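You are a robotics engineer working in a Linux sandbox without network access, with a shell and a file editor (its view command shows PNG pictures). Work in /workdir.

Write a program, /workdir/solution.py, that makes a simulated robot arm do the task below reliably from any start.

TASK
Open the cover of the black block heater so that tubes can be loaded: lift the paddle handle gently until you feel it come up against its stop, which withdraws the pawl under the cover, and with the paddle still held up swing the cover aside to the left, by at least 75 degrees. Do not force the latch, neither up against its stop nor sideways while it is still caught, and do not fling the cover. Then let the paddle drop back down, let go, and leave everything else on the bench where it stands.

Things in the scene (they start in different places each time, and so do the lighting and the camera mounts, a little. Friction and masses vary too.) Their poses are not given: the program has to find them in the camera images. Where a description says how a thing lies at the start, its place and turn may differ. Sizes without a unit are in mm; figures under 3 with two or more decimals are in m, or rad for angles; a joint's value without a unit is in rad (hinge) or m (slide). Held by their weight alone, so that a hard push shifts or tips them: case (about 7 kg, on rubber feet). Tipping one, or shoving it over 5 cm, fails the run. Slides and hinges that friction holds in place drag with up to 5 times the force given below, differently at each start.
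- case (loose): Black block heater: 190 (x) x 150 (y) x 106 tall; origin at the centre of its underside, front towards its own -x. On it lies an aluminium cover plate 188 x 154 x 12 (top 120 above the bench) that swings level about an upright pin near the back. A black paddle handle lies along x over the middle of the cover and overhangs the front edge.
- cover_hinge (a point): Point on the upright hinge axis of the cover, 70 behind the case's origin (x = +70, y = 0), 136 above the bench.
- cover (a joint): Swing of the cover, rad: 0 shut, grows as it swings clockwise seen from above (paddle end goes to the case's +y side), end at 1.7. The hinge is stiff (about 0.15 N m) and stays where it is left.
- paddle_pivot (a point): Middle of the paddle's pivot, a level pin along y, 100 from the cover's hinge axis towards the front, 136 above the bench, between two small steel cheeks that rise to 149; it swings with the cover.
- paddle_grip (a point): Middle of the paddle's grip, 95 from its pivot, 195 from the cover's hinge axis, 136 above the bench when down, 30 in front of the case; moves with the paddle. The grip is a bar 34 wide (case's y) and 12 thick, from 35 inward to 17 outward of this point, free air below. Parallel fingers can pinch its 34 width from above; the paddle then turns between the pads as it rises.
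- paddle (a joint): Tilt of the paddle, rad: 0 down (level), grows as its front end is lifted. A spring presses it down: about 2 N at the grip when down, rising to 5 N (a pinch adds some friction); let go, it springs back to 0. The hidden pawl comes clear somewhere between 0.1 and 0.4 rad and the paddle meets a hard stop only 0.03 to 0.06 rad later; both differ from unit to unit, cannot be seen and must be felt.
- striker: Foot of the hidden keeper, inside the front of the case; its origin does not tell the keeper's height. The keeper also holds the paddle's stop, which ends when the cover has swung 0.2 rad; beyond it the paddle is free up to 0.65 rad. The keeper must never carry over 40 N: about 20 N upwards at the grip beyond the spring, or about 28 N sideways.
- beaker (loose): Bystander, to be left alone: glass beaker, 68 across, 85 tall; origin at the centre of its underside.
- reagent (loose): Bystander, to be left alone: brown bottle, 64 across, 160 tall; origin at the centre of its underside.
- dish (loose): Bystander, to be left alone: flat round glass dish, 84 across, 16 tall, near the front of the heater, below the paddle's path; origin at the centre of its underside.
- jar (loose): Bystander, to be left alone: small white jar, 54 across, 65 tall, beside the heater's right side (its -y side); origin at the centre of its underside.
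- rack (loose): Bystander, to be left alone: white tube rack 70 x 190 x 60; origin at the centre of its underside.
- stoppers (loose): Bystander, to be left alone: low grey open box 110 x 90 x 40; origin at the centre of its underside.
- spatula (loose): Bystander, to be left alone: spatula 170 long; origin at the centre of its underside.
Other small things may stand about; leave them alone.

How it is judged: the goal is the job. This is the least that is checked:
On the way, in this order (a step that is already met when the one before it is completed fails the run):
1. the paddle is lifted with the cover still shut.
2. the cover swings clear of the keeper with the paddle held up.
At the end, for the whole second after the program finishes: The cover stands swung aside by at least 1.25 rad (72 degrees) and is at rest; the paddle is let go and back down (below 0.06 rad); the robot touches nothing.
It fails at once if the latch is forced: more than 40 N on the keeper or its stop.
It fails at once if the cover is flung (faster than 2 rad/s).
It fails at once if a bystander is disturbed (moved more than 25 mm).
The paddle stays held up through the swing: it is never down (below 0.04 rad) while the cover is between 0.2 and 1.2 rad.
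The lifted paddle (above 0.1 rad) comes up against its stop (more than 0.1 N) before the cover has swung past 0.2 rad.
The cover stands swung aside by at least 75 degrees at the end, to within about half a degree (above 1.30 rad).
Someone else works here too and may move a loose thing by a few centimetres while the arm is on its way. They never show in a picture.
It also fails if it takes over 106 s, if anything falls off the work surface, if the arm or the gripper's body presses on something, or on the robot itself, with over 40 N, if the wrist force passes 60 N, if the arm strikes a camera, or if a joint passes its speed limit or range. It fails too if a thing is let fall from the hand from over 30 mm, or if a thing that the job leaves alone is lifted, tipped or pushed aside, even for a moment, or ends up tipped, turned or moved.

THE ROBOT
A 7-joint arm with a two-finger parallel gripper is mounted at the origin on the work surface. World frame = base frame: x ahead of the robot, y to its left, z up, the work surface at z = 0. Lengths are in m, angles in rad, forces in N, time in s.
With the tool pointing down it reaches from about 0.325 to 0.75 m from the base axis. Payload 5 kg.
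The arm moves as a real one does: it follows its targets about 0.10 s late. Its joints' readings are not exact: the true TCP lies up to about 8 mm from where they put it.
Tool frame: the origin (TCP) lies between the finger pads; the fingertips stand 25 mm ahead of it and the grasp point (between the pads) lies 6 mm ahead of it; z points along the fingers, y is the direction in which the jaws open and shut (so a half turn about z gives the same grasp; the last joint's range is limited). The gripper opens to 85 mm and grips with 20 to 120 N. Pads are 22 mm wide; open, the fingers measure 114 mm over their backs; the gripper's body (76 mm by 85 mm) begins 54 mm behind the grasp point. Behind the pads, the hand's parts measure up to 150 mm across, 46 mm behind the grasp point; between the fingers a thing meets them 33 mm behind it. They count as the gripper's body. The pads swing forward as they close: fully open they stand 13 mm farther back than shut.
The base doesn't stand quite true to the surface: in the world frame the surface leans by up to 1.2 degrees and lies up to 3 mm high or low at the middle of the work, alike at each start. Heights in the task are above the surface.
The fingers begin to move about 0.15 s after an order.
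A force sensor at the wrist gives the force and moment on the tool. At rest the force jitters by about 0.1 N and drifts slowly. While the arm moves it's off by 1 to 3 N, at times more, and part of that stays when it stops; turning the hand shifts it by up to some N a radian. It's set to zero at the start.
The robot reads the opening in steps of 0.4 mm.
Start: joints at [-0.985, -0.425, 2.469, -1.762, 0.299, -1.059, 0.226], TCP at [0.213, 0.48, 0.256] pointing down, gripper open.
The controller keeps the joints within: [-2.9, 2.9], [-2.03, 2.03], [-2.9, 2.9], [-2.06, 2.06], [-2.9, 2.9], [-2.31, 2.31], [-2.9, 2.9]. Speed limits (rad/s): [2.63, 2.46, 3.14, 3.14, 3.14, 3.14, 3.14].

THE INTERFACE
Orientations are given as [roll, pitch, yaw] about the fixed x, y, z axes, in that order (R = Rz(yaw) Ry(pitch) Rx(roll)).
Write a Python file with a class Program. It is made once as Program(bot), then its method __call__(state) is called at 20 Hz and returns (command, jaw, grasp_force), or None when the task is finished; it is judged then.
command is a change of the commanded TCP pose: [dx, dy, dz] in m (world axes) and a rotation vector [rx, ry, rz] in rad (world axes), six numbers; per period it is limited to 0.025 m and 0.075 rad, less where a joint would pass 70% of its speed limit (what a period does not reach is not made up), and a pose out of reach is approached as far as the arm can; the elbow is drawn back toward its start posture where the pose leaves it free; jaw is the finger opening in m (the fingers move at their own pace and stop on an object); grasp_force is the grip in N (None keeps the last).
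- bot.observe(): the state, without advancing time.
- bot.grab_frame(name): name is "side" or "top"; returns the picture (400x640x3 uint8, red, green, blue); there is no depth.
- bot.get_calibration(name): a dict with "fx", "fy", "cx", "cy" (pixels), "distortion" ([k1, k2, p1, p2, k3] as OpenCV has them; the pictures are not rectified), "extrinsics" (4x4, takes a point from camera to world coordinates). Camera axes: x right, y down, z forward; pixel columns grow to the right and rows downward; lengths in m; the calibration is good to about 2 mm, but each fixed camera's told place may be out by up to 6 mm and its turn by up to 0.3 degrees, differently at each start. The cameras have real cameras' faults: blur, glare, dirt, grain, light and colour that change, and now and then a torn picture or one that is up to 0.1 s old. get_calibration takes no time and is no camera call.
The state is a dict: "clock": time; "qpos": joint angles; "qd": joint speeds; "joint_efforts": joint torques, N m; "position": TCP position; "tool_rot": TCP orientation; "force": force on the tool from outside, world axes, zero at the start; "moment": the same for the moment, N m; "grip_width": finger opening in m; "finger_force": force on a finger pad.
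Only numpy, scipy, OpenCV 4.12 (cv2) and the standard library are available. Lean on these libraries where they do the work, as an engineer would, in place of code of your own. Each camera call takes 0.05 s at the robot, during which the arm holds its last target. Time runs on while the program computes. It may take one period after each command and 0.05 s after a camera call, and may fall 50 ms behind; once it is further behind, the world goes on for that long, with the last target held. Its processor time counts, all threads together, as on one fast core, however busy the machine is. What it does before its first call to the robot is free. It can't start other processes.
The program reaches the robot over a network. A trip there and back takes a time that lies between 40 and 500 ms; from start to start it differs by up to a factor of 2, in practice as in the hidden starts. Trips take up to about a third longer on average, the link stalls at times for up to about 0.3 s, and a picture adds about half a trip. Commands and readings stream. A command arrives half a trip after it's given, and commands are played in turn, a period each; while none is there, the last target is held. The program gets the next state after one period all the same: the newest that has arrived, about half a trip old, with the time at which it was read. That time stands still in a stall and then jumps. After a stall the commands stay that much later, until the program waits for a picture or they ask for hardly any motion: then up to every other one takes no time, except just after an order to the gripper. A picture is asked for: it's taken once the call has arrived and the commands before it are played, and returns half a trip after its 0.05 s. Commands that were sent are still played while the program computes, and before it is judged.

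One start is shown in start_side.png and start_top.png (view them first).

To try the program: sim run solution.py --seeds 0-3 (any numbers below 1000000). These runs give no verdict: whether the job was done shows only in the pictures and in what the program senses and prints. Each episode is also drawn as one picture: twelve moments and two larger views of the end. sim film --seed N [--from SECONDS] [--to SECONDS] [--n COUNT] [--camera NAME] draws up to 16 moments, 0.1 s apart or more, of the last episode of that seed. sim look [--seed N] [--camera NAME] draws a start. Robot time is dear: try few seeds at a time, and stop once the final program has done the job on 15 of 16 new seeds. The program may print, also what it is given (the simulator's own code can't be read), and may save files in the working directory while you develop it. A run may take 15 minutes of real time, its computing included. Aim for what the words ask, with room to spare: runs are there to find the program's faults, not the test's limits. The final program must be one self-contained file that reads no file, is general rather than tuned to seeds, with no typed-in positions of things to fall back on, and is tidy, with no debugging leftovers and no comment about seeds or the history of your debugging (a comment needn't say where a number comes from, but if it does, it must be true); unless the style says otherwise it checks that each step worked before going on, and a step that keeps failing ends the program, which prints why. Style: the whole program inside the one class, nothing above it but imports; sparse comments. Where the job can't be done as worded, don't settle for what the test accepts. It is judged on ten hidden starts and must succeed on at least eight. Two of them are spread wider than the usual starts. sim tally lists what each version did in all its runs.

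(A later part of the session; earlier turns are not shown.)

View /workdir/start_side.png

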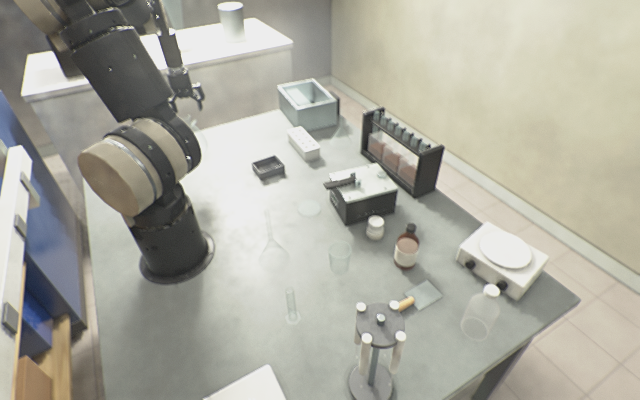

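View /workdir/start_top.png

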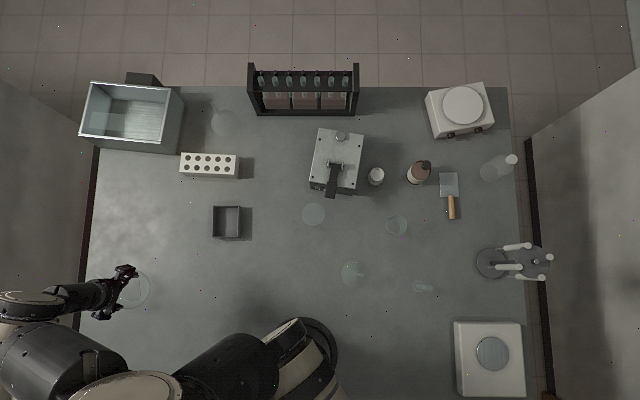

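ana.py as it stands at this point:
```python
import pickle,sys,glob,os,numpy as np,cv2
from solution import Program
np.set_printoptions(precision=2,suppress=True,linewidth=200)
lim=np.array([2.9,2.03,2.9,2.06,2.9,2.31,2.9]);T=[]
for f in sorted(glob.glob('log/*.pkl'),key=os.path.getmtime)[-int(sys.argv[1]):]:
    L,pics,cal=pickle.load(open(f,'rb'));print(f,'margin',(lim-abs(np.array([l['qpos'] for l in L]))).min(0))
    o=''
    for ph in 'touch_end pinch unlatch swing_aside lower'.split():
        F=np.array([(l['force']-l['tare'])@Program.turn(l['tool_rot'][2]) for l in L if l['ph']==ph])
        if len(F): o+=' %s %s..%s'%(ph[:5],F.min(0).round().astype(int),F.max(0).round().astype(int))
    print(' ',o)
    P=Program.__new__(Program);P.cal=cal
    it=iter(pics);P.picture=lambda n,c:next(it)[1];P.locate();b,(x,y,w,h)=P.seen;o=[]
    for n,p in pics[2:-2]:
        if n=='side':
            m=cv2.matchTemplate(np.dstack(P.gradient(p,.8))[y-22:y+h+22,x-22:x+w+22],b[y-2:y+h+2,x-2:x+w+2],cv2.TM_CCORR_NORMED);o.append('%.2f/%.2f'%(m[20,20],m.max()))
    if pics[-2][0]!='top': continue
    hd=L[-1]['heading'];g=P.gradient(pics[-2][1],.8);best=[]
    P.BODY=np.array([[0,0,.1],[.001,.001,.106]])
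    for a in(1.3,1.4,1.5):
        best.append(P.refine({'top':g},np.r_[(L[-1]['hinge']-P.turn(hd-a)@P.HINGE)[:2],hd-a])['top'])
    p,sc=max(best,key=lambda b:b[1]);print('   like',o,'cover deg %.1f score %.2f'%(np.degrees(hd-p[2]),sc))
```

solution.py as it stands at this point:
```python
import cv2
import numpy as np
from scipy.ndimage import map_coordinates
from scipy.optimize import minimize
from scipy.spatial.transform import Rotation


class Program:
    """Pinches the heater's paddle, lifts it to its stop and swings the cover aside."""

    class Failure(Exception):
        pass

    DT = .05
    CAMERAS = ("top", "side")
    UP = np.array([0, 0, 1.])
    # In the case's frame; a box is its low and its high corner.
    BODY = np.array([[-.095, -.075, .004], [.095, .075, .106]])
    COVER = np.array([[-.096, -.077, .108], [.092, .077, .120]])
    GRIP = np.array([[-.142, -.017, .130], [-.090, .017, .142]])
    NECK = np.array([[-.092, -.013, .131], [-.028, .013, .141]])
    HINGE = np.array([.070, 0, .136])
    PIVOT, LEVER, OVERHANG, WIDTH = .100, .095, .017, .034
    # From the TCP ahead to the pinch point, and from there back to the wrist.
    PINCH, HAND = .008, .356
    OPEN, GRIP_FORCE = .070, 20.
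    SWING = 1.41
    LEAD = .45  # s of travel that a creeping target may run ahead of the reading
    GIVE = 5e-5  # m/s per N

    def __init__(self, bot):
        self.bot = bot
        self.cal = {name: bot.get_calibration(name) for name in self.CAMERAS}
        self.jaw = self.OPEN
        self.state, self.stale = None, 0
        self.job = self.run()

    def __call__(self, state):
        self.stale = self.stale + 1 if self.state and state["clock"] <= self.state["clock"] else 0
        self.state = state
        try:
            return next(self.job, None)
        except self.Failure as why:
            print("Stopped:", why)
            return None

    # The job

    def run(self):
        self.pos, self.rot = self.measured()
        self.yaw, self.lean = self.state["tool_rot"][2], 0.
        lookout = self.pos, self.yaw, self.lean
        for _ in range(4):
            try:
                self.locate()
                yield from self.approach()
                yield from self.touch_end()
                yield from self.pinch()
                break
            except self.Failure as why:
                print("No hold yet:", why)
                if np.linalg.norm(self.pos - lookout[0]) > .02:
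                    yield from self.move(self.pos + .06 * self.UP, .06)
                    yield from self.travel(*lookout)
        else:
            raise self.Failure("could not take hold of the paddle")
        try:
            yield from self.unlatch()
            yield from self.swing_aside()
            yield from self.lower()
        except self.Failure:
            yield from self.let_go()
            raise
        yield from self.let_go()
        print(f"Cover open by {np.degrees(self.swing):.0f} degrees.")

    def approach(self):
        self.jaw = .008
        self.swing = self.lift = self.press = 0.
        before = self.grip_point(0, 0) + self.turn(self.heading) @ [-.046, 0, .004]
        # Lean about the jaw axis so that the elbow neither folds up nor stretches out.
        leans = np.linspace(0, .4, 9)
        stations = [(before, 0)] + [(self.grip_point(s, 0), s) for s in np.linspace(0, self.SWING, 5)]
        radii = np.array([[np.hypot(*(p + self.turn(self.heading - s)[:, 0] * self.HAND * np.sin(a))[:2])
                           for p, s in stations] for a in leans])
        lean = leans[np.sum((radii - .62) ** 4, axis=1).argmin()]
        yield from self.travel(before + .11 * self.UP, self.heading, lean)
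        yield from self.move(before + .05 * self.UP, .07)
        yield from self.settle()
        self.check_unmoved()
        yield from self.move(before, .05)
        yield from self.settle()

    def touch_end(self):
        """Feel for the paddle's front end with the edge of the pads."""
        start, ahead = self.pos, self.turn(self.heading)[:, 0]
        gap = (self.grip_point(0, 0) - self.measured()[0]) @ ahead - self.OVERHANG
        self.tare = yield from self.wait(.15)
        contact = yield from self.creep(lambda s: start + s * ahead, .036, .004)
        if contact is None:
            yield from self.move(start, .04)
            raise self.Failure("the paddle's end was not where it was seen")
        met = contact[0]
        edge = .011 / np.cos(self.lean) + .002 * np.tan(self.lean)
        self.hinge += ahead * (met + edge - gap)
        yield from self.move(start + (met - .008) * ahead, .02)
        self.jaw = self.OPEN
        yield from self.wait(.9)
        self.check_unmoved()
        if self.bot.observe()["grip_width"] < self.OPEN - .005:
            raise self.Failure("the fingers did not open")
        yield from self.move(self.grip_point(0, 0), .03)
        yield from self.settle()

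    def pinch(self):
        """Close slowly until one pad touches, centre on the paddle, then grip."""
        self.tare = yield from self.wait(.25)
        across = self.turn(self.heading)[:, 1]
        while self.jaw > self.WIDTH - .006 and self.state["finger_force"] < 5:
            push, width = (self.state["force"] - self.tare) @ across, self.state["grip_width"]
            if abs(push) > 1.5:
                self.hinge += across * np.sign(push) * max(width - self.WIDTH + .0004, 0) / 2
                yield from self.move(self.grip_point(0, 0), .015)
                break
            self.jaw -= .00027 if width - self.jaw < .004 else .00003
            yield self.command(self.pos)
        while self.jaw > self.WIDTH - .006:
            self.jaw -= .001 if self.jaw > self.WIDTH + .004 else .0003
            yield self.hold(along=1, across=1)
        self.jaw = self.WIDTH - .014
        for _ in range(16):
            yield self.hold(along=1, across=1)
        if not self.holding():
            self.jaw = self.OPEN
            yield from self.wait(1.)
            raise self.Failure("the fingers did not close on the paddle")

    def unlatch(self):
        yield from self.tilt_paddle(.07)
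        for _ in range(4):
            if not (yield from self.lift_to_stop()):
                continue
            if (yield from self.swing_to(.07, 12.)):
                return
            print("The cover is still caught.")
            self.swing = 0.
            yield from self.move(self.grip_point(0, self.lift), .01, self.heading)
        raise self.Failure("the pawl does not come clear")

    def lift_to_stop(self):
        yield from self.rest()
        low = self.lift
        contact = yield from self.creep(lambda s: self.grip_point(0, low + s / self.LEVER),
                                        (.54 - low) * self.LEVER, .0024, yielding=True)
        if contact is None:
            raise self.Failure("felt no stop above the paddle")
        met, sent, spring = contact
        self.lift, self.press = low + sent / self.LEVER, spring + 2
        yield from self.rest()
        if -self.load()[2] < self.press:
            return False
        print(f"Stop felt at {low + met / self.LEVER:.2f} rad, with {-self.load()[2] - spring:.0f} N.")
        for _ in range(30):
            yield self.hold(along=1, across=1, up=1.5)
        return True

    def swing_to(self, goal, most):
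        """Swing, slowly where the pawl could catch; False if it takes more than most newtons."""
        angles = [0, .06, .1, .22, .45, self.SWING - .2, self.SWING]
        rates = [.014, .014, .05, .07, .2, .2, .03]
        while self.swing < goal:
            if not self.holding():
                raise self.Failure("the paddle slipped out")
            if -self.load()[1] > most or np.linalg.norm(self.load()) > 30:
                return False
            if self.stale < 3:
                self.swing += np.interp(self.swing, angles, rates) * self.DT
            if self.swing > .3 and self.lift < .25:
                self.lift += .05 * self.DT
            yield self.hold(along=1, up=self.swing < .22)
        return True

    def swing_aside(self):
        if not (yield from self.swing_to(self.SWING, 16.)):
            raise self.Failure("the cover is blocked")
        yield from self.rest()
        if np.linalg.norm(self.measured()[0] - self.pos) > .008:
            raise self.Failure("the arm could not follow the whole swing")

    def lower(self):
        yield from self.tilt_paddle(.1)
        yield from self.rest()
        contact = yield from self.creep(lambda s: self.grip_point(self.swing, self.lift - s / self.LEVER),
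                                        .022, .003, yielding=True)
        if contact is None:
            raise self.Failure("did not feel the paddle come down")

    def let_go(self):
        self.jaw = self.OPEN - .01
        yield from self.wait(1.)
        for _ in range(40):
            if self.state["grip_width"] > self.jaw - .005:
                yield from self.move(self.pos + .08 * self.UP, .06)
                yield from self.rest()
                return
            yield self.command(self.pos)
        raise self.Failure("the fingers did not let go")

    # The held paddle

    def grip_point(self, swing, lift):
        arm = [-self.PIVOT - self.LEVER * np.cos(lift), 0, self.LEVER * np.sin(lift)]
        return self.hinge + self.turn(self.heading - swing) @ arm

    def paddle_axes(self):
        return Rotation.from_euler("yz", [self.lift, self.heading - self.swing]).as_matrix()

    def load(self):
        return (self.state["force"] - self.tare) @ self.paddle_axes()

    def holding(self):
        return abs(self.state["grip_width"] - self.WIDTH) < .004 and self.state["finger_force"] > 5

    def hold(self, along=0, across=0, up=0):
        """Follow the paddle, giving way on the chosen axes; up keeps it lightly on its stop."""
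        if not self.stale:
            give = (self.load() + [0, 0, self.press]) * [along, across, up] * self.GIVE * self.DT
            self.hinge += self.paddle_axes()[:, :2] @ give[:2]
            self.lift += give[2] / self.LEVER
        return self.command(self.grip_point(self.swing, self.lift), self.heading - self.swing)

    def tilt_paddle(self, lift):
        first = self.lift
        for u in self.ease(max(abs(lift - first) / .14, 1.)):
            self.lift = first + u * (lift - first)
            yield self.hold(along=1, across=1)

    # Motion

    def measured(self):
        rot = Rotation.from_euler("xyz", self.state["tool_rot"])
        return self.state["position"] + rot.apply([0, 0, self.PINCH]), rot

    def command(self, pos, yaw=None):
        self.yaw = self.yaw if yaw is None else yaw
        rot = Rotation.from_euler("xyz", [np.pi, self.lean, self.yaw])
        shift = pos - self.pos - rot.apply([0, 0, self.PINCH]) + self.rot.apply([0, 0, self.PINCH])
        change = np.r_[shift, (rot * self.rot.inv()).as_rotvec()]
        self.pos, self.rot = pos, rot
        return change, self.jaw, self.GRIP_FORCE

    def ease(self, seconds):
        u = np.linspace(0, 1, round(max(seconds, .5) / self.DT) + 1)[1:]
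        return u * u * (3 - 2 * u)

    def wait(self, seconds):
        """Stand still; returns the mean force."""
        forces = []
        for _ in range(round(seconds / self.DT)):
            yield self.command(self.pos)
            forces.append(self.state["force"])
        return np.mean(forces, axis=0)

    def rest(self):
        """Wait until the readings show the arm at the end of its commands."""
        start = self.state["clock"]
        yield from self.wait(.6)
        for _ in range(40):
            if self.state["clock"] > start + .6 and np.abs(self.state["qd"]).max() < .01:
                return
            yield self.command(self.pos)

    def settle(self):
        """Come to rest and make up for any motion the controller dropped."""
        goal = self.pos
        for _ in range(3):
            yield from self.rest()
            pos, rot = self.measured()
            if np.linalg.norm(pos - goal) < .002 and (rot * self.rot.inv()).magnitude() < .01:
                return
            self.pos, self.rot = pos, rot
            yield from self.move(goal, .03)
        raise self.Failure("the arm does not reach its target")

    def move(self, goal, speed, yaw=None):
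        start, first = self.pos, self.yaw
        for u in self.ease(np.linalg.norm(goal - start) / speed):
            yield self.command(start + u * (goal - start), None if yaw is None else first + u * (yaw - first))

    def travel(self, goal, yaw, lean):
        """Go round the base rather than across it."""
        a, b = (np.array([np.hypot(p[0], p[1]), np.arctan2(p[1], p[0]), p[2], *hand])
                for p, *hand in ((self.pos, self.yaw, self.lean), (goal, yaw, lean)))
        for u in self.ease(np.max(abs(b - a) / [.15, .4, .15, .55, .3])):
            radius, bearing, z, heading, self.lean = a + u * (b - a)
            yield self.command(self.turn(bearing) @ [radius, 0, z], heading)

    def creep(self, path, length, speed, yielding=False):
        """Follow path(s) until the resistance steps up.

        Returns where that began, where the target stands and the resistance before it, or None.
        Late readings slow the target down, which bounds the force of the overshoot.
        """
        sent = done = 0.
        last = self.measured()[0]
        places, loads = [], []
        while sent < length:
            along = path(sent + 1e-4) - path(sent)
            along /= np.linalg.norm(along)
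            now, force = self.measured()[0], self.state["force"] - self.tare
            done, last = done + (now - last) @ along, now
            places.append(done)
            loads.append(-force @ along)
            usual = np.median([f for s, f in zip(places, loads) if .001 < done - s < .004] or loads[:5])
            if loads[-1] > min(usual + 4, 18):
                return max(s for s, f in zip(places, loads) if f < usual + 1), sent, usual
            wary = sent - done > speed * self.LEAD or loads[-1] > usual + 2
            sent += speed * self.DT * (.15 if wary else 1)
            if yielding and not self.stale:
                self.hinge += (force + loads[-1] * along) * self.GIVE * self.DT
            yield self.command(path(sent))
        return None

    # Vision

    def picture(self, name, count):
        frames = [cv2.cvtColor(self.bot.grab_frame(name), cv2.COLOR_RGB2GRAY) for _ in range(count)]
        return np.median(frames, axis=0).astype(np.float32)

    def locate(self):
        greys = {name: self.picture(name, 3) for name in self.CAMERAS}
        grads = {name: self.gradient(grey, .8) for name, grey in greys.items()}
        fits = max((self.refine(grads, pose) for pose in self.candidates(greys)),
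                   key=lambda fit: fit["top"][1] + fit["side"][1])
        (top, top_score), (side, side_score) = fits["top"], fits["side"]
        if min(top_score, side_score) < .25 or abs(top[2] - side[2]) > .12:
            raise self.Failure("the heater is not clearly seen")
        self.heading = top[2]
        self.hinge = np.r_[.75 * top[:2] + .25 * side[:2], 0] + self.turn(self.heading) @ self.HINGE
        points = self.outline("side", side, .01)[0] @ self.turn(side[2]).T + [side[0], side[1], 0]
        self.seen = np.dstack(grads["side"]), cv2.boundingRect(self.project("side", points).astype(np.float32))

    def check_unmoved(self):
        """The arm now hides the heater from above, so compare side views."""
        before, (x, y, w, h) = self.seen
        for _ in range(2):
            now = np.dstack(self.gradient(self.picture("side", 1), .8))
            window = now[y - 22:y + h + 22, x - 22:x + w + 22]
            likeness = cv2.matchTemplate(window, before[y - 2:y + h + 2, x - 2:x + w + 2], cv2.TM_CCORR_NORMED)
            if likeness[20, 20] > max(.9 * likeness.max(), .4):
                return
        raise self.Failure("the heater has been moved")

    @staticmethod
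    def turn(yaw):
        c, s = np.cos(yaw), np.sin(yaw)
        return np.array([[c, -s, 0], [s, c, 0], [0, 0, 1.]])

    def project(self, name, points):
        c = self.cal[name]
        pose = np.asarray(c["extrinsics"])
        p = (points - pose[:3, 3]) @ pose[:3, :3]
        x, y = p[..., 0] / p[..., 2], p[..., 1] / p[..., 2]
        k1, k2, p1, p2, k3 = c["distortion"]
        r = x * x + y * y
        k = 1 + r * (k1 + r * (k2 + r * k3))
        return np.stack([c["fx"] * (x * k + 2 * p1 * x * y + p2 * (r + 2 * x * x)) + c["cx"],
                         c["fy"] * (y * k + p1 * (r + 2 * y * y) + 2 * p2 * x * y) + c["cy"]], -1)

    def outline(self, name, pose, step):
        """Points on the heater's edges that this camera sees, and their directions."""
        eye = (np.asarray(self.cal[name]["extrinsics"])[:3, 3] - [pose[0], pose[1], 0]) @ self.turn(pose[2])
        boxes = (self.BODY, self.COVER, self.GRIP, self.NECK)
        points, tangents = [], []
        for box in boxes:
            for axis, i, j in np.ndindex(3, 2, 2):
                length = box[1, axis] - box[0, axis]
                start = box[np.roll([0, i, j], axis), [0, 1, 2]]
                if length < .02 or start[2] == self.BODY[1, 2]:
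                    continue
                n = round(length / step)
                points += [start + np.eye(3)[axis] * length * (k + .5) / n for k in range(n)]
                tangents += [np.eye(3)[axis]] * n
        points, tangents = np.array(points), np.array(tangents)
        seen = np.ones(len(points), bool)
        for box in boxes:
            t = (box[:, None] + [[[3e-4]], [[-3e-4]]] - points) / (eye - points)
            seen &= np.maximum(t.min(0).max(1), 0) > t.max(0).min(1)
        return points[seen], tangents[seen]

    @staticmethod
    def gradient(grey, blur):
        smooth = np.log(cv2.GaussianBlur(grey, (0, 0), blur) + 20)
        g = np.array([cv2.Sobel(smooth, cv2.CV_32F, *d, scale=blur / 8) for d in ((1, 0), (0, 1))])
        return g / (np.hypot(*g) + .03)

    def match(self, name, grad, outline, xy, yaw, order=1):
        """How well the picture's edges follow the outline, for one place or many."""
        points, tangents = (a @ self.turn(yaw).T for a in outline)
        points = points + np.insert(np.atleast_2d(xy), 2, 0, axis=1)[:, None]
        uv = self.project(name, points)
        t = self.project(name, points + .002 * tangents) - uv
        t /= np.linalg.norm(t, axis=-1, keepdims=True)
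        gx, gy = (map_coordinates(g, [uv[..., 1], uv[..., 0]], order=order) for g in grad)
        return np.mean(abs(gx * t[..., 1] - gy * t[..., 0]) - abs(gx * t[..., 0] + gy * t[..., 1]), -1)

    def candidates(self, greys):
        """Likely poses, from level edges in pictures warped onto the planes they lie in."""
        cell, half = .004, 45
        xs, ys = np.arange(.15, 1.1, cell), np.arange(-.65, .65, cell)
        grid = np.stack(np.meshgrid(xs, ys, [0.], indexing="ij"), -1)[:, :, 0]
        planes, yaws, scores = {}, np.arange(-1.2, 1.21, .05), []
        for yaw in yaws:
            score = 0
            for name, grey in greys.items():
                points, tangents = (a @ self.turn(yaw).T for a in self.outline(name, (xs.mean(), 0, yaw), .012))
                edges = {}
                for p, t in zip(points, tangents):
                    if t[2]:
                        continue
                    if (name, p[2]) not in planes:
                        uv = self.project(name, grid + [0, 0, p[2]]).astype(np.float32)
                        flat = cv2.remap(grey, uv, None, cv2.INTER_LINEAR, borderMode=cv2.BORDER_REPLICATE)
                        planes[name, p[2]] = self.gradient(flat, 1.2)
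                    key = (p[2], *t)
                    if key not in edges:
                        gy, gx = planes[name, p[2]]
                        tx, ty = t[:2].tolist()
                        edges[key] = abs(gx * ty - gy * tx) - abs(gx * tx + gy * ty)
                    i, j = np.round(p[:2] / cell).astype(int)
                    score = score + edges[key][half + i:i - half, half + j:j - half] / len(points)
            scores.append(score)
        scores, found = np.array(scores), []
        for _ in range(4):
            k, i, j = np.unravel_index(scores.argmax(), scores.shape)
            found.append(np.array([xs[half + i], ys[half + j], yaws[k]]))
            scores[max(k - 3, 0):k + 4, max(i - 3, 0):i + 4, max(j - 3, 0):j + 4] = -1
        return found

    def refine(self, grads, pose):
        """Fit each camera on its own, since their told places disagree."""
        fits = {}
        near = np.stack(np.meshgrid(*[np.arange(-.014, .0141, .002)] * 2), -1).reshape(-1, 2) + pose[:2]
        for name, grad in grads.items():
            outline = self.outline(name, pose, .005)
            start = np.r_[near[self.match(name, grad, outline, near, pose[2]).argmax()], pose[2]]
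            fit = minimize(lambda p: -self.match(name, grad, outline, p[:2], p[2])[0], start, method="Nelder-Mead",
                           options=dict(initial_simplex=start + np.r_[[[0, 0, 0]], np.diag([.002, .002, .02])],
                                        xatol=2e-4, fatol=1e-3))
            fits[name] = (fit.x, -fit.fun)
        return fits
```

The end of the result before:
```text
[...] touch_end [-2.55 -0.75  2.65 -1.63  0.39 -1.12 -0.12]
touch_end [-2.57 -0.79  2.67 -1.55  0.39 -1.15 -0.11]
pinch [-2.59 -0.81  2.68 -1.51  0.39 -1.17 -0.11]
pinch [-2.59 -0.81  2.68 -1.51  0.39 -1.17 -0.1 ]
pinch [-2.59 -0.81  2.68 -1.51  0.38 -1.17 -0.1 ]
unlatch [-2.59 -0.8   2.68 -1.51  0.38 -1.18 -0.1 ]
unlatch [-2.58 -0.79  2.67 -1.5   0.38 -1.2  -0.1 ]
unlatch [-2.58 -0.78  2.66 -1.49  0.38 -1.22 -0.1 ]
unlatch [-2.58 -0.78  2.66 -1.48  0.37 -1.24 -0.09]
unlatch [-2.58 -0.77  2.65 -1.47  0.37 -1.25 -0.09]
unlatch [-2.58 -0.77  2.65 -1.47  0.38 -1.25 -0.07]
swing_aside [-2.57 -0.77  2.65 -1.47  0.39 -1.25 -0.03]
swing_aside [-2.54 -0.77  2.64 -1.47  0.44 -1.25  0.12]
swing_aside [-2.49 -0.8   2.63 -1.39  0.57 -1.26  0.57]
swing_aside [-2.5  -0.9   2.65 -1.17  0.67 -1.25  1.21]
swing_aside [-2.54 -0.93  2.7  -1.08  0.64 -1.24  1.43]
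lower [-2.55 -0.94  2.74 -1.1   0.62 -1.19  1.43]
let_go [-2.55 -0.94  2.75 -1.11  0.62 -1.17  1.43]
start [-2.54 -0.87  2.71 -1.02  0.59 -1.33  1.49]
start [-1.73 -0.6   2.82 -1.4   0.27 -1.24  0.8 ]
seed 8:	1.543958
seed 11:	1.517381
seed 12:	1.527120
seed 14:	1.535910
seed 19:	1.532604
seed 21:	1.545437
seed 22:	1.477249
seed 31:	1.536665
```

```bash
cd /workdir; python3 - <<'E'
s=open('solution.py').read()
def sub(a,b):
    global s
    assert s.count(a)==1,a; s=s.replace(a,b)
sub("abs(push) > 1.5","abs(push) > .7")
sub("self.jaw -= .00027 if width - self.jaw < .004 else .00003","self.jaw -= .00024 if width - self.jaw < .0035 else .00003")
sub("""            self.jaw -= .001 if self.jaw > self.WIDTH + .004 else .0003
""","""            wary = abs(self.load()[1]) > 6
            self.jaw -= .00005 if wary else .001 if self.jaw > self.WIDTH + .004 else .0003
""")
sub("self.LEVER, .0024,","self.LEVER, .002,")
sub("LEAD = .45","LEAD = .42")
sub("loads[-1] > usual + 2\n","loads[-1] > usual + 1.3\n")
open('solution.py','w').write(s)
E
python3 mk.py; sim run dev.py --seeds 11,12,19,22; python3 ana.py 4;python3 plot.py f 1.517381 1.527120 1.532604 1.477249
```

View /workdir/pics/plot.png

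```text
seed 11: ran (80.17 s, 0.86 s of it while the program computed)
  peaks (forces smoothed over 0.04 s; joint_speed as a share of its limit): {'wrist_N': 12.49, 'joint_speed': 0.25}
  printed:
    approach 13.5 (array([ 0.567, -0.261,  0.136]), np.float64(-0.7916418579442556))
    touch_end 23.4 [ 1.3 -1.4  0. ]
    pinch 32.0 [5.5 5.4 0. ]
    Stop felt at 0.21 rad, with 6 N.
    unlatch 49.3 [-0.2  0.   0. ]
    swing_aside 60.8 [0.2 0.9 0.3]
    lower 66.4 [0.3 0.2 0.1]
    let_go 71.4 [0. 0. 0.]
    Cover open by 81 degrees.
    t 71.3833 lean 0.4
    1.517381
seed 12: ran (86.93 s, 0.84 s of it while the program computed)
  peaks (forces smoothed over 0.04 s; joint_speed as a share of its limit): {'wrist_N': 13.44, 'joint_speed': 0.22}
  printed:
    approach 12.9 (array([ 0.582, -0.268,  0.136]), np.float64(-0.2873439989524176))
    touch_end 23.8 [ 3.7 -1.1  0. ]
    pinch 34.0 [0.6 1.7 0. ]
    Stop felt at 0.33 rad, with 8 N.
    unlatch 57.2 [-0.3 -0.3  0. ]
    swing_aside 68.6 [0.  0.5 0.2]
    lower 74.1 [0. 0. 0.]
    let_go 79.1 [0. 0. 0.]
    Cover open by 81 degrees.
    t 79.0667 lean 0.4
    1.527120
seed 19: ran (77.48 s, 0.88 s of it while the program computed)
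  peaks (forces smoothed over 0.04 s; joint_speed as a share of its limit): {'wrist_N': 16.89, 'joint_speed': 0.26}
  printed:
    approach 12.1 (array([ 0.717, -0.064,  0.136]), np.float64(-0.571665604669973))
    touch_end 20.3 [-1.2  0.7  0. ]
    pinch 30.4 [0.3 0.5 0. ]
    Stop felt at 0.25 rad, with 8 N.
    unlatch 48.4 [-0.  -0.4 -0. ]
    swing_aside 61.2 [ 0.3 -1.9 -0.5]
    lower 66.2 [-0.2  0.   0. ]
    let_go 69.3 [0. 0. 0.]
    Cover open by 81 degrees.
    t 69.3167 lean 0.4
    1.532604
seed 22: ran (78.81 s, 0.86 s of it while the program computed)
  peaks (forces smoothed over 0.04 s; joint_speed as a share of its limit): {'wrist_N': 12.52, 'joint_speed': 0.27}
  printed:
    approach 10.9 (array([ 0.667, -0.203,  0.136]), np.float64(0.2737419330474876))
    touch_end 21.0 [5.8 1.6 0. ]
    pinch 30.9 [-0.6  2.7  0. ]
    Stop felt at 0.29 rad, with 5 N.
    unlatch 50.9 [-0.1 -0.   0. ]
    swing_aside 64.3 [-1.5  1.   0.6]
    lower 69.2 [-0.   0.9  0.1]
    let_go 72.4 [0. 0. 0.]
    Cover open by 81 degrees.
    t 72.3917 lean 0.35000000000000003
    1.477249
seed 11 drawn, picture: /workdir/pics/film_68_11.png
seed 12 drawn, picture: /workdir/pics/film_68_12.png
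seed 19 drawn, picture: /workdir/pics/film_68_19.png
seed 22 drawn, picture: /workdir/pics/film_68_22.png
4 run
log/1.477249.pkl margin [0.13 1.11 0.09 0.3  2.16 0.91 1.84]
   touch [-9  0 -1]..[0 1 1] pinch [-2 -2  0]..[3 7 4] unlat [ -7  -6 -12]..[4 2 4] swing [-12  -5 -10]..[ 1  0 -2] lower [-6 -5 -3]..[0 4 3]
   like ['0.73/0.73', '0.71/0.71'] cover deg 80.4 score 0.60
log/1.532604.pkl margin [0.23 0.92 0.07 0.3  2.08 0.76 0.78]
   touch [-12  -1  -1]..[1 3 3] pinch [-3 -4  0]..[3 4 3] unlat [ -6  -5 -13]..[7 2 3] swing [-7 -5 -7]..[ 9 -1 -1] lower [-5 -3 -2]..[5 0 3]
   like ['0.99/0.99', '0.93/0.93'] cover deg 80.4 score 0.56
log/1.517381.pkl margin [0.1  1.07 0.09 0.26 1.84 0.91 1.15]
   touch [-12   0  -1]..[1 4 2] pinch [-2 -3  0]..[1 9 3] unlat [ -6  -6 -13]..[6 1 2] swing [-7 -6 -7]..[-1 -2 -4] lower [-6 -4 -4]..[3 3 3]
   like ['0.95/0.95', '0.87/0.87'] cover deg 80.5 score 0.44
log/1.527120.pkl margin [0.1  1.11 0.1  0.24 1.9  0.89 1.61]
   touch [-9 -1 -1]..[1 2 1] pinch [-1 -2  0]..[2 8 3] unlat [ -8  -4 -13]..[6 1 1] swing [-7 -5 -7]..[ 4  0 -3] lower [-6 -3 -4]..[6 2 3]
   like ['0.94/0.94', '0.85/0.85'] cover deg 80.7 score 0.61
```

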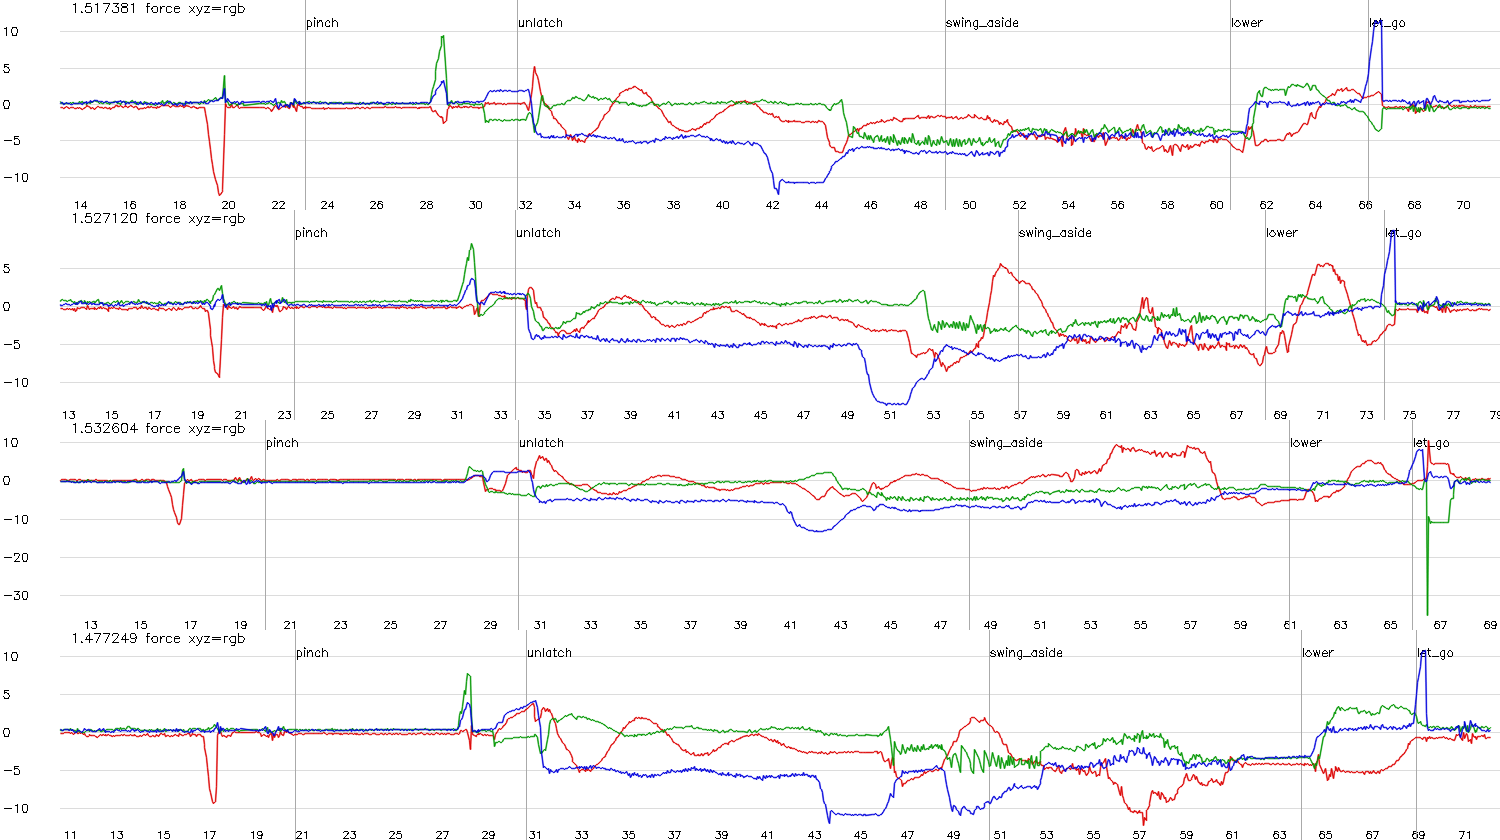

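View /workdir/pics/film_68_19.png

```bash
cd /workdir; sim film --seed 19 --from 60 --to 68 --n 4 --camera side; python3 -c "
import pickle,numpy as np,glob,cv2
np.set_printoptions(precision=3,suppress=True,linewidth=220)
L=pickle.load(open('log/1.517381.pkl','rb'))[0]
for l in L[::70]: print(l['ph'],l['qpos'],l['qd'])
for l in [l for l in L if l['ph']=='let_go'][-12:]: print(l['qpos'],l['qd'],l['position']*1e3)
L,p,_=pickle.load(open('log/1.532604.pkl','rb'))
for l in [l for l in L if l['ph']=='let_go'][6:40:2]: print(l['clock'],l['position'],l['force'],l['moment'],l['grip_width'],l['finger_force'])
cv2.imwrite('pics/a.png',np.hstack([cv2.resize(a,None,fx=5,fy=5,interpolation=cv2.INTER_CUBIC) for a in (p[-2][1][40:200,230:400],p[-1][1][80:240,310:480])]).clip(0,255).astype('uint8'))
"
```

View /workdir/pics/a.png

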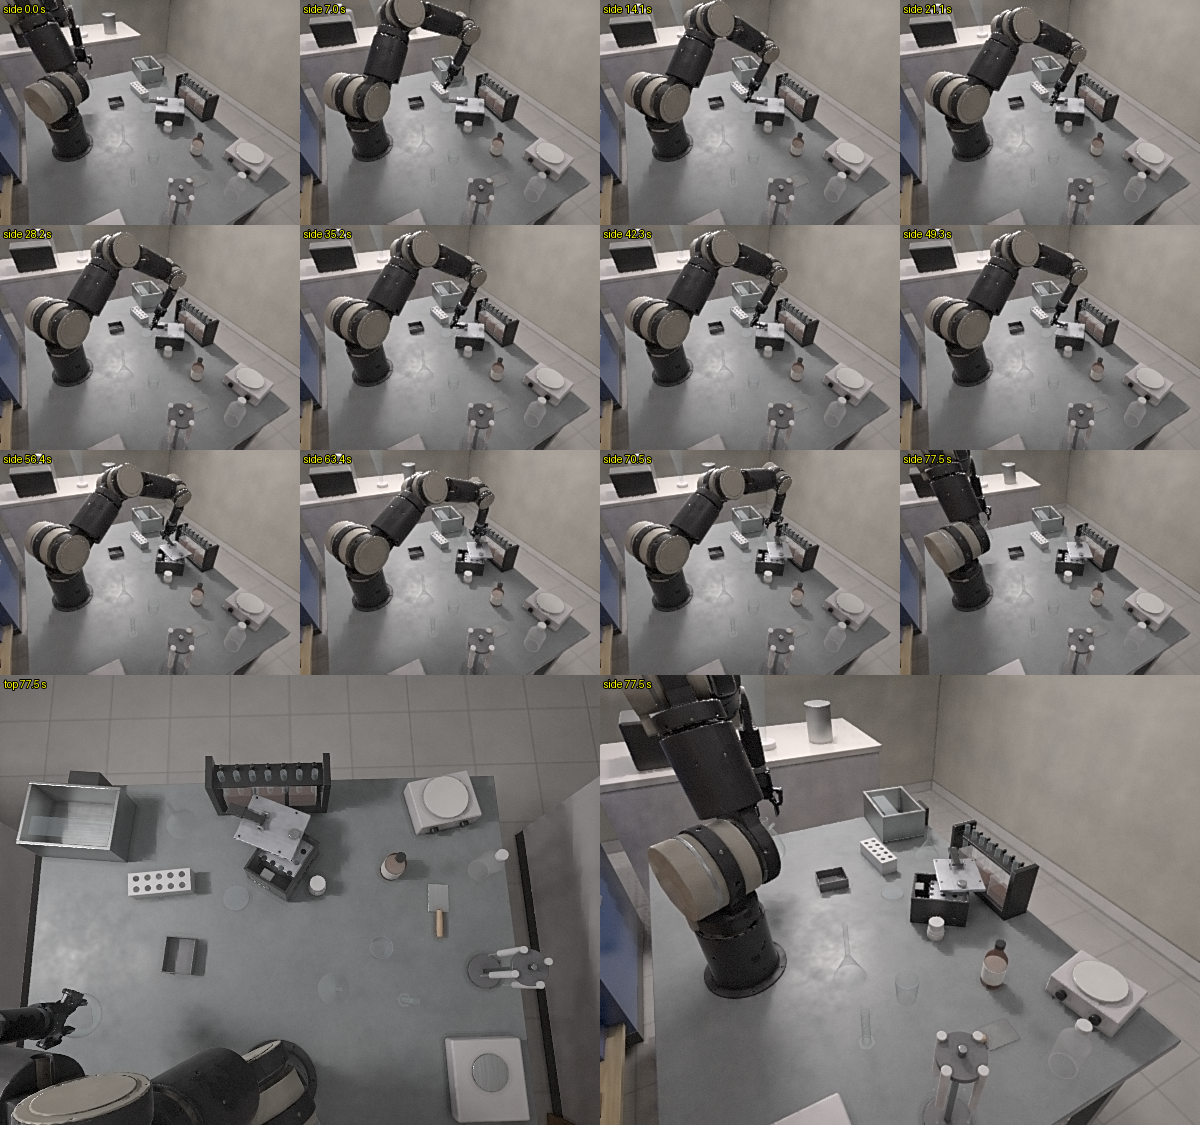

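```text
picture: /workdir/pics/part_0_19.png
approach [-0.985 -0.425  2.47  -1.763  0.299 -1.059  0.226] [-0.002 -0.002 -0.    -0.    -0.    -0.001 -0.002]
approach [-2.391 -0.541  2.365 -1.717  0.605 -1.394  0.444] [-0.372  0.014  0.04  -0.021  0.047 -0.037  0.071]
approach [-2.629 -0.567  2.612 -1.777  0.596 -1.235  0.498] [-0.012  0.007  0.022 -0.    -0.011  0.003  0.014]
touch_end [-2.7   -0.655  2.704 -1.789  0.623 -1.128  0.459] [-0.007 -0.004  0.006  0.005 -0.003 -0.002  0.002]
touch_end [-2.731 -0.673  2.714 -1.747  0.611 -1.148  0.459] [-0.006 -0.004  0.003  0.007 -0.002 -0.005 -0.   ]
touch_end [-2.775 -0.715  2.72  -1.678  0.603 -1.18   0.448] [-0.076 -0.08   0.001  0.147 -0.007 -0.069 -0.028]
pinch [-2.796 -0.738  2.717 -1.638  0.601 -1.2    0.44 ] [-0.001 -0.002 -0.    -0.     0.001 -0.     0.   ]
pinch [-2.787 -0.745  2.718 -1.625  0.605 -1.205  0.451] [-0.001  0.004  0.003  0.    -0.    -0.001 -0.001]
unlatch [-2.785 -0.735  2.713 -1.622  0.601 -1.217  0.456] [ 0.005  0.009 -0.005  0.007 -0.004 -0.012  0.006]
unlatch [-2.782 -0.727  2.708 -1.618  0.598 -1.228  0.46 ] [ 0.002  0.002 -0.002  0.003 -0.001 -0.005  0.003]
unlatch [-2.781 -0.719  2.703 -1.612  0.593 -1.241  0.465] [ 0.001  0.003 -0.003  0.001 -0.002 -0.003  0.002]
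unlatch [-2.78  -0.715  2.7   -1.607  0.591 -1.25   0.468] [ 0.001 -0.    -0.001  0.    -0.001 -0.001  0.002]
unlatch [-2.777 -0.718  2.695 -1.604  0.606 -1.247  0.493] [ 0.002 -0.002 -0.005  0.003  0.009 -0.     0.012]
swing_aside [-2.769 -0.726  2.683 -1.591  0.639 -1.244  0.549] [ 0.004 -0.004 -0.007  0.009  0.023  0.004  0.039]
swing_aside [-2.746 -0.757  2.634 -1.535  0.757 -1.227  0.77 ] [ 0.01  -0.018 -0.03   0.039  0.061  0.006  0.129]
swing_aside [-2.737 -0.863  2.529 -1.376  0.97  -1.121  1.331] [-0.004 -0.034 -0.037  0.05   0.048  0.039  0.169]
lower [-2.748 -0.934  2.458 -1.287  1.044 -1.05   1.649] [-0.001  0.    -0.     0.001  0.     0.001 -0.001]
lower [-2.753 -0.957  2.477 -1.293  1.057 -1.021  1.633] [-0.002 -0.002  0.002 -0.001  0.003  0.004  0.   ]
let_go [-2.751 -0.949  2.47  -1.289  1.051 -1.032  1.642] [ 0.038  0.091 -0.07   0.04  -0.056 -0.108  0.077]
start [-2.74  -0.853  2.456 -1.238  0.95  -1.122  1.751] [-0.003  0.005  0.008 -0.001 -0.009  0.     0.004]
start [-1.975 -0.682  2.807 -1.264  0.372 -1.315  1.026] [ 0.434  0.14   0.025 -0.217 -0.165  0.079 -0.362]
[-2.737 -0.858  2.445 -1.238  0.96  -1.127  1.745] [-0.005  0.006  0.014 -0.003 -0.011  0.005  0.006] [ 687.916 -100.767  223.739]
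[-2.737 -0.858  2.445 -1.238  0.96  -1.127  1.746] [-0.004  0.005  0.014 -0.001 -0.013  0.005  0.006] [ 687.898 -100.786  223.737]
[-2.737 -0.858  2.446 -1.238  0.959 -1.126  1.746] [-0.003  0.005  0.014 -0.002 -0.013  0.004  0.008] [ 687.903 -100.761  223.741]
[-2.737 -0.857  2.446 -1.238  0.958 -1.126  1.746] [-0.005  0.004  0.011 -0.002 -0.012  0.005  0.006] [ 687.894 -100.783  223.74 ]
[-2.737 -0.857  2.447 -1.238  0.958 -1.126  1.747] [-0.002  0.005  0.013 -0.003 -0.013  0.006  0.007] [ 687.881 -100.791  223.732]
[-2.737 -0.857  2.447 -1.238  0.958 -1.126  1.747] [-0.004  0.007  0.013 -0.002 -0.01   0.005  0.005] [ 687.881 -100.781  223.73 ]
[-2.738 -0.857  2.448 -1.238  0.957 -1.125  1.748] [-0.002  0.005  0.012 -0.    -0.009  0.004  0.007] [ 687.863 -100.789  223.726]
[-2.738 -0.856  2.449 -1.238  0.956 -1.125  1.748] [-0.004  0.005  0.012 -0.002 -0.011  0.006  0.007] [ 687.872 -100.776  223.723]
[-2.738 -0.856  2.449 -1.238  0.956 -1.125  1.748] [-0.003  0.005  0.009 -0.001 -0.012  0.006  0.005] [ 687.876 -100.777  223.727]
[-2.738 -0.856  2.45  -1.238  0.955 -1.125  1.748] [-0.004  0.004  0.011 -0.002 -0.011  0.006  0.007] [ 687.863 -100.797  223.72 ]
[-2.738 -0.856  2.451 -1.238  0.954 -1.124  1.749] [-0.005  0.005  0.014  0.    -0.009  0.004  0.006] [ 687.864 -100.791  223.722]
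[-2.739 -0.855  2.451 -1.238  0.954 -1.124  1.749] [-0.004  0.004  0.011 -0.001 -0.01   0.003  0.006] [ 687.863 -100.782  223.716]
66.475 [0.793 0.111 0.145] [-2.002  0.665  8.093] [ 0.321  0.409 -0.117] 0.033659999999999995 22.118903696537018
66.55 [0.793 0.111 0.145] [-2.131  0.674  8.174] [ 0.312  0.413 -0.116] 0.033659999999999995 22.136280834674835
66.675 [0.793 0.111 0.144] [ 0.036 -0.739 -0.086] [-0.237  0.106 -0.01 ] 0.045627999999999995 0.0
66.7667 [0.792 0.111 0.144] [-33.676  10.574   0.941] [1.212 4.163 2.048] 0.058718 0.0
66.8667 [0.791 0.111 0.143] [-12.371  -0.196   2.497] [-0.091  1.429  0.455] 0.05984 0.0
66.9417 [0.791 0.111 0.143] [-11.765   0.268   1.172] [-0.077  1.473  0.469] 0.05984 0.0
67.0667 [0.791 0.111 0.143] [-11.817   0.219   1.097] [-0.088  1.482  0.463] 0.05984 0.0
67.15 [0.791 0.111 0.143] [-11.795   0.287   1.085] [-0.081  1.468  0.477] 0.05984 0.0
67.25 [0.791 0.111 0.143] [-11.83    0.219   0.999] [-0.083  1.483  0.472] 0.05984 0.0
67.3583 [0.791 0.111 0.143] [-11.844   0.309   1.023] [-0.09   1.48   0.478] 0.05984 0.0
67.4583 [0.791 0.111 0.143] [-11.823   0.245   1.082] [-0.084  1.484  0.472] 0.05984 0.0
67.5333 [0.791 0.111 0.143] [-11.848   0.273   1.02 ] [-0.087  1.473  0.469] 0.05984 0.0
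67.6667 [0.791 0.111 0.144] [-5.46   0.197 -2.064] [-0.24   0.955  0.215] 0.05984 0.0
67.775 [0.791 0.111 0.147] [-4.853  0.141 -1.254] [-0.22   0.768  0.196] 0.05984 0.0
67.8333 [0.792 0.111 0.15 ] [-0.6   -1.165 -0.182] [-0.259  0.12  -0.003] 0.05984 0.0
67.95 [0.793 0.11  0.16 ] [-0.011 -0.966  0.132] [-0.244  0.1    0.002] 0.05984 0.0
68.075 [0.793 0.11  0.172] [-0.396 -1.209 -0.601] [-0.241  0.111 -0.006] 0.05984 0.0
```

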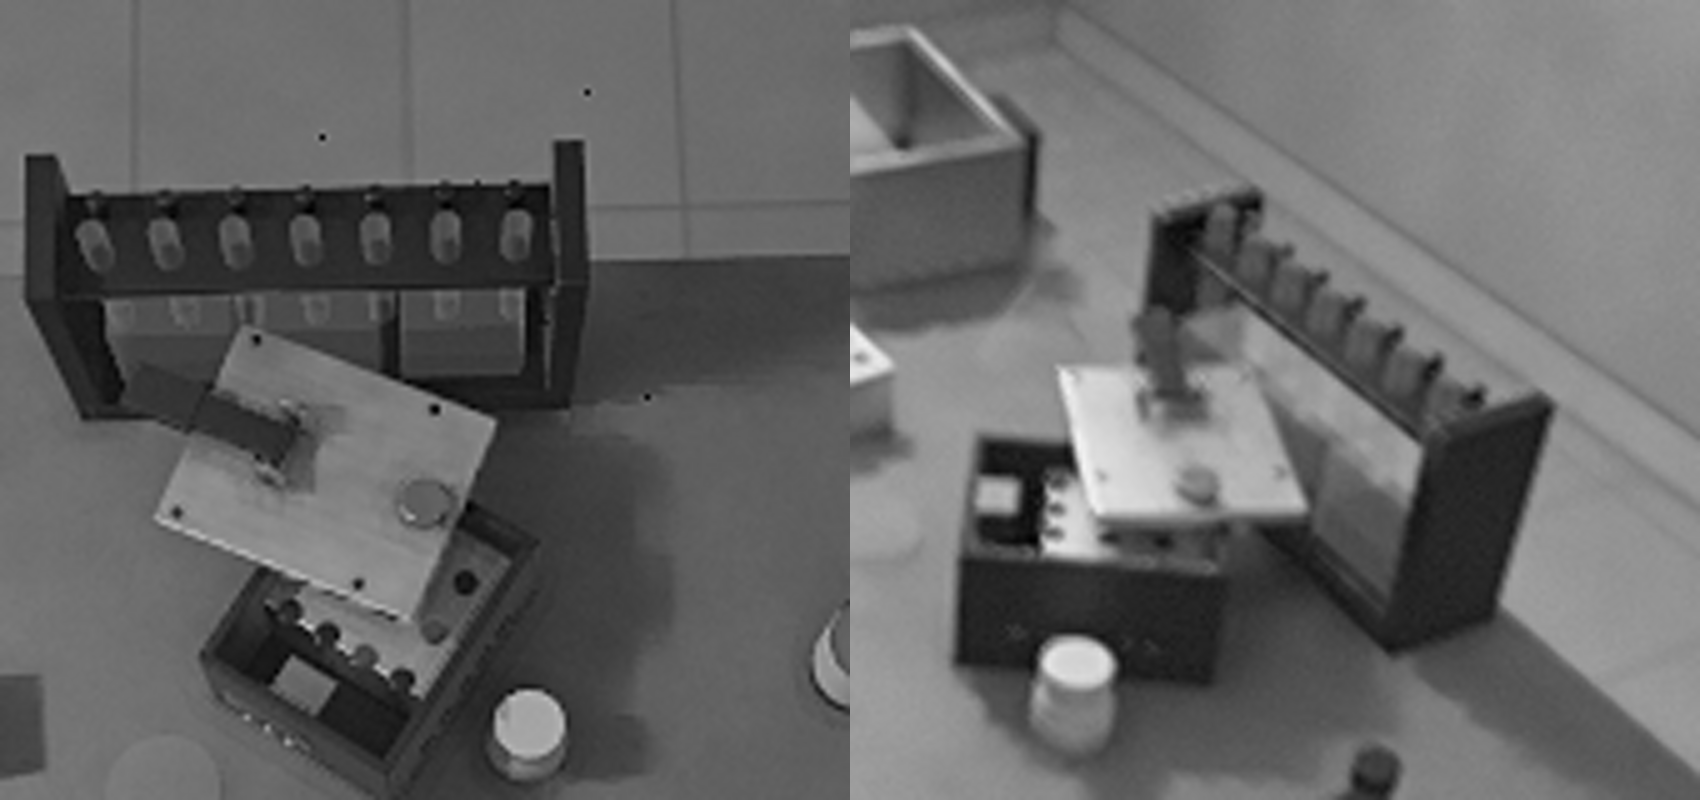

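```bash
cd /workdir; python3 - <<'E'
s=open('solution.py').read()
def sub(a,b):
    global s
    assert s.count(a)==1,a; s=s.replace(a,b)
def block(a,b,t):
    global s
    s=s[:s.index(a)]+t+s[s.index(b):]
sub("SWING = 1.41","SWING, ENOUGH = 1.385, 1.325")
sub("OPEN, GRIP_FORCE = .070","OPEN, GRIP_FORCE = .066")
sub("self.SWING - .2, self.SWING]","self.SWING - .25, self.SWING - .07]")
sub("""            raise self.Failure("the cover is blocked")
""","""            self.swing = self.heading - self.state["tool_rot"][2] - .005
            yield from self.move(self.grip_point(self.swing, self.lift), .03, self.heading - self.swing)
            if self.swing < self.ENOUGH:
                raise self.Failure("the cover is blocked")
""")
sub("""        self.jaw = self.OPEN - .01
        yield from self.wait(1.)
        for _ in range(40):
            if self.state["grip_width"] > self.jaw - .005:""","""        # Open only a little: the hand may now stand close to whatever is behind the heater.
        for self.jaw in np.linspace(self.WIDTH + .002, self.WIDTH + .01, 10):
            yield self.command(self.pos)
        for _ in range(50):
            if self.state["grip_width"] > self.jaw - .002:""")
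block("    def rest(self)","    def settle",'''    def rest(self):
        """Wait until the readings show the hand at the end of its commands."""
        start = self.state["clock"]
        yield from self.wait(.5)
        for _ in range(12):
            then = self.state
            yield from self.wait(.15)
            still = np.linalg.norm(self.state["position"] - then["position"]) < 2e-4
            if still and self.state["clock"] > max(start + .6, then["clock"] + .1):
                return

''')
sub("[.15, .4, .15, .55, .3]","[.2, .52, .2, .7, .3]")
sub("self.move(self.pos + .06 * self.UP, .06)","self.move(np.r_[self.pos[:2], lookout[0][2]], .09)")
block("        pose = np.asarray(c[","    def outline",'''        view = np.linalg.inv(c["extrinsics"])
        lens = np.array([[c["fx"], 0, c["cx"]], [0, c["fy"], c["cy"]], [0, 0, 1]])
        uv = cv2.projectPoints(points.reshape(-1, 3), cv2.Rodrigues(view[:3, :3])[0], view[:3, 3],
                               lens, np.asarray(c["distortion"], float))[0]
        return uv.reshape(*points.shape[:-1], 2)

''')
sub("xy, yaw, order=1)","xy, yaw)");sub("order=order","order=1")
open('solution.py','w').write(s)
E
python3 mk.py; sim run dev.py --seeds 19; python3 ana.py 1
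echo ---- faked move
python3 mk.py "                self.locate()
" "                self.locate()
                if _ == 0:
                    self.hinge += [.02, 0, 0]; b, (x, y, w, h) = self.seen; self.seen = np.roll(b, 4, 1), (x + 4, y, w, h)
"; sim run dev.py --seeds 21; python3 ana.py 1
echo ---- faked early stop
python3 mk.py "            if not (yield from self.lift_to_stop()):" "            if _ == 0: self.press = 4.5
            elif not (yield from self.lift_to_stop()):"; sim run dev.py --seeds 14; python3 ana.py 1; python3 plot.py f 1.532604 1.545437 1.535910
```

View /workdir/pics/plot.png

```text
seed 19: ran (75.83 s, 1.42 s of it while the program computed)
  peaks (forces smoothed over 0.04 s; joint_speed as a share of its limit): {'wrist_N': 12.94, 'joint_speed': 0.33}
  printed:
    approach 10.8 (array([ 0.717, -0.064,  0.136]), np.float64(-0.571665604669973))
    touch_end 19.4 [-1.3  0.8  0. ]
    pinch 28.7 [0.2 0.4 0. ]
    Stop felt at 0.25 rad, with 7 N.
    unlatch 46.9 [ 0.1 -0.3 -0.1]
    swing_aside 60.5 [ 0.5 -1.3 -0.4]
    lower 66.0 [-0.3 -0.4 -0. ]
    let_go 68.9 [0. 0. 0.]
    Cover open by 79 degrees.
    t 68.8917 lean 0.4
    1.532604
seed 19 drawn, picture: /workdir/pics/film_69_19.png
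1 run
log/1.532604.pkl margin [0.23 0.92 0.07 0.3  2.08 0.76 0.81]
   touch [-12  -1  -1]..[1 3 3] pinch [-2 -3  0]..[1 4 2] unlat [ -6  -5 -12]..[7 2 3] swing [-6 -5 -7]..[ 9 -1 -1] lower [-6 -2 -2]..[7 0 3]
   like ['0.99/0.99', '0.93/0.93'] cover deg 79.2 score 0.58
---- faked move
seed 21: ran (99.7 s, 2.71 s of it while the program computed)
  peaks (forces smoothed over 0.04 s; joint_speed as a share of its limit): {'wrist_N': 12.71, 'joint_speed': 0.34}
  printed:
    No hold yet: the heater has been moved
    approach 26.5 (array([ 0.683, -0.173,  0.136]), np.float64(-0.7066238246525807))
    touch_end 35.2 [-2.7  2.3  0. ]
    pinch 44.4 [1.8 2.1 0. ]
    Stop felt at 0.33 rad, with 6 N.
    unlatch 69.2 [-0.2 -0.4 -0.1]
    swing_aside 82.5 [ 0.3 -0.2 -0.1]
    lower 89.3 [-0.4 -0.4 -0. ]
    let_go 92.4 [0. 0. 0.]
    Cover open by 79 degrees.
    t 92.3667 lean 0.4
    1.545437
seed 21 drawn, picture: /workdir/pics/film_70_21.png
1 run
log/1.545437.pkl margin [0.15 0.94 0.08 0.3  2.01 0.75 0.92]
   touch [-11  -1  -1]..[1 4 3] pinch [-4 -2 -1]..[ 2 10  3] unlat [ -6  -5 -12]..[ 5  2 -1] swing [-6 -5 -8]..[ 6 -1 -3] lower [-6 -2 -5]..[11  1  3]
   like ['0.76/0.76', '0.79/0.79', '0.85/0.85', '0.76/0.76', '0.73/0.73'] cover deg 79.0 score 0.54
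---- faked early stop
seed 14: ran (84.56 s, 1.46 s of it while the program computed)
  peaks (forces smoothed over 0.04 s; joint_speed as a share of its limit): {'wrist_N': 18.76, 'joint_speed': 0.26}
  printed:
    approach 11.0 (array([ 0.581, -0.144,  0.136]), np.float64(0.28622444586929563))
    touch_end 20.9 [2.6 0.8 0. ]
    pinch 29.7 [ 0.1 -0.1  0. ]
    The cover is still caught.
    Stop felt at 0.33 rad, with 7 N.
    unlatch 57.1 [-0.1 -0.2  0.1]
    swing_aside 70.4 [ 0.6  0.1 -0.2]
    lower 75.4 [-0.2  0.   0. ]
    let_go 78.9 [0. 0. 0.]
    Cover open by 79 degrees.
    t 78.8583 lean 0.4
    1.535910
seed 14 drawn, picture: /workdir/pics/film_71_14.png
1 run
log/1.535910.pkl margin [0.31 1.26 0.08 0.1  2.16 1.01 1.89]
   touch [-9 -1 -1]..[0 0 0] pinch [ 0 -2  0]..[2 0 2] unlat [ -7 -17 -13]..[8 2 2] swing [ -5  -7 -10]..[ 3 -3 -3] lower [-6 -6 -3]..[4 2 3]
   like ['0.84/0.84', '0.73/0.73'] cover deg 78.5 score 0.42
```

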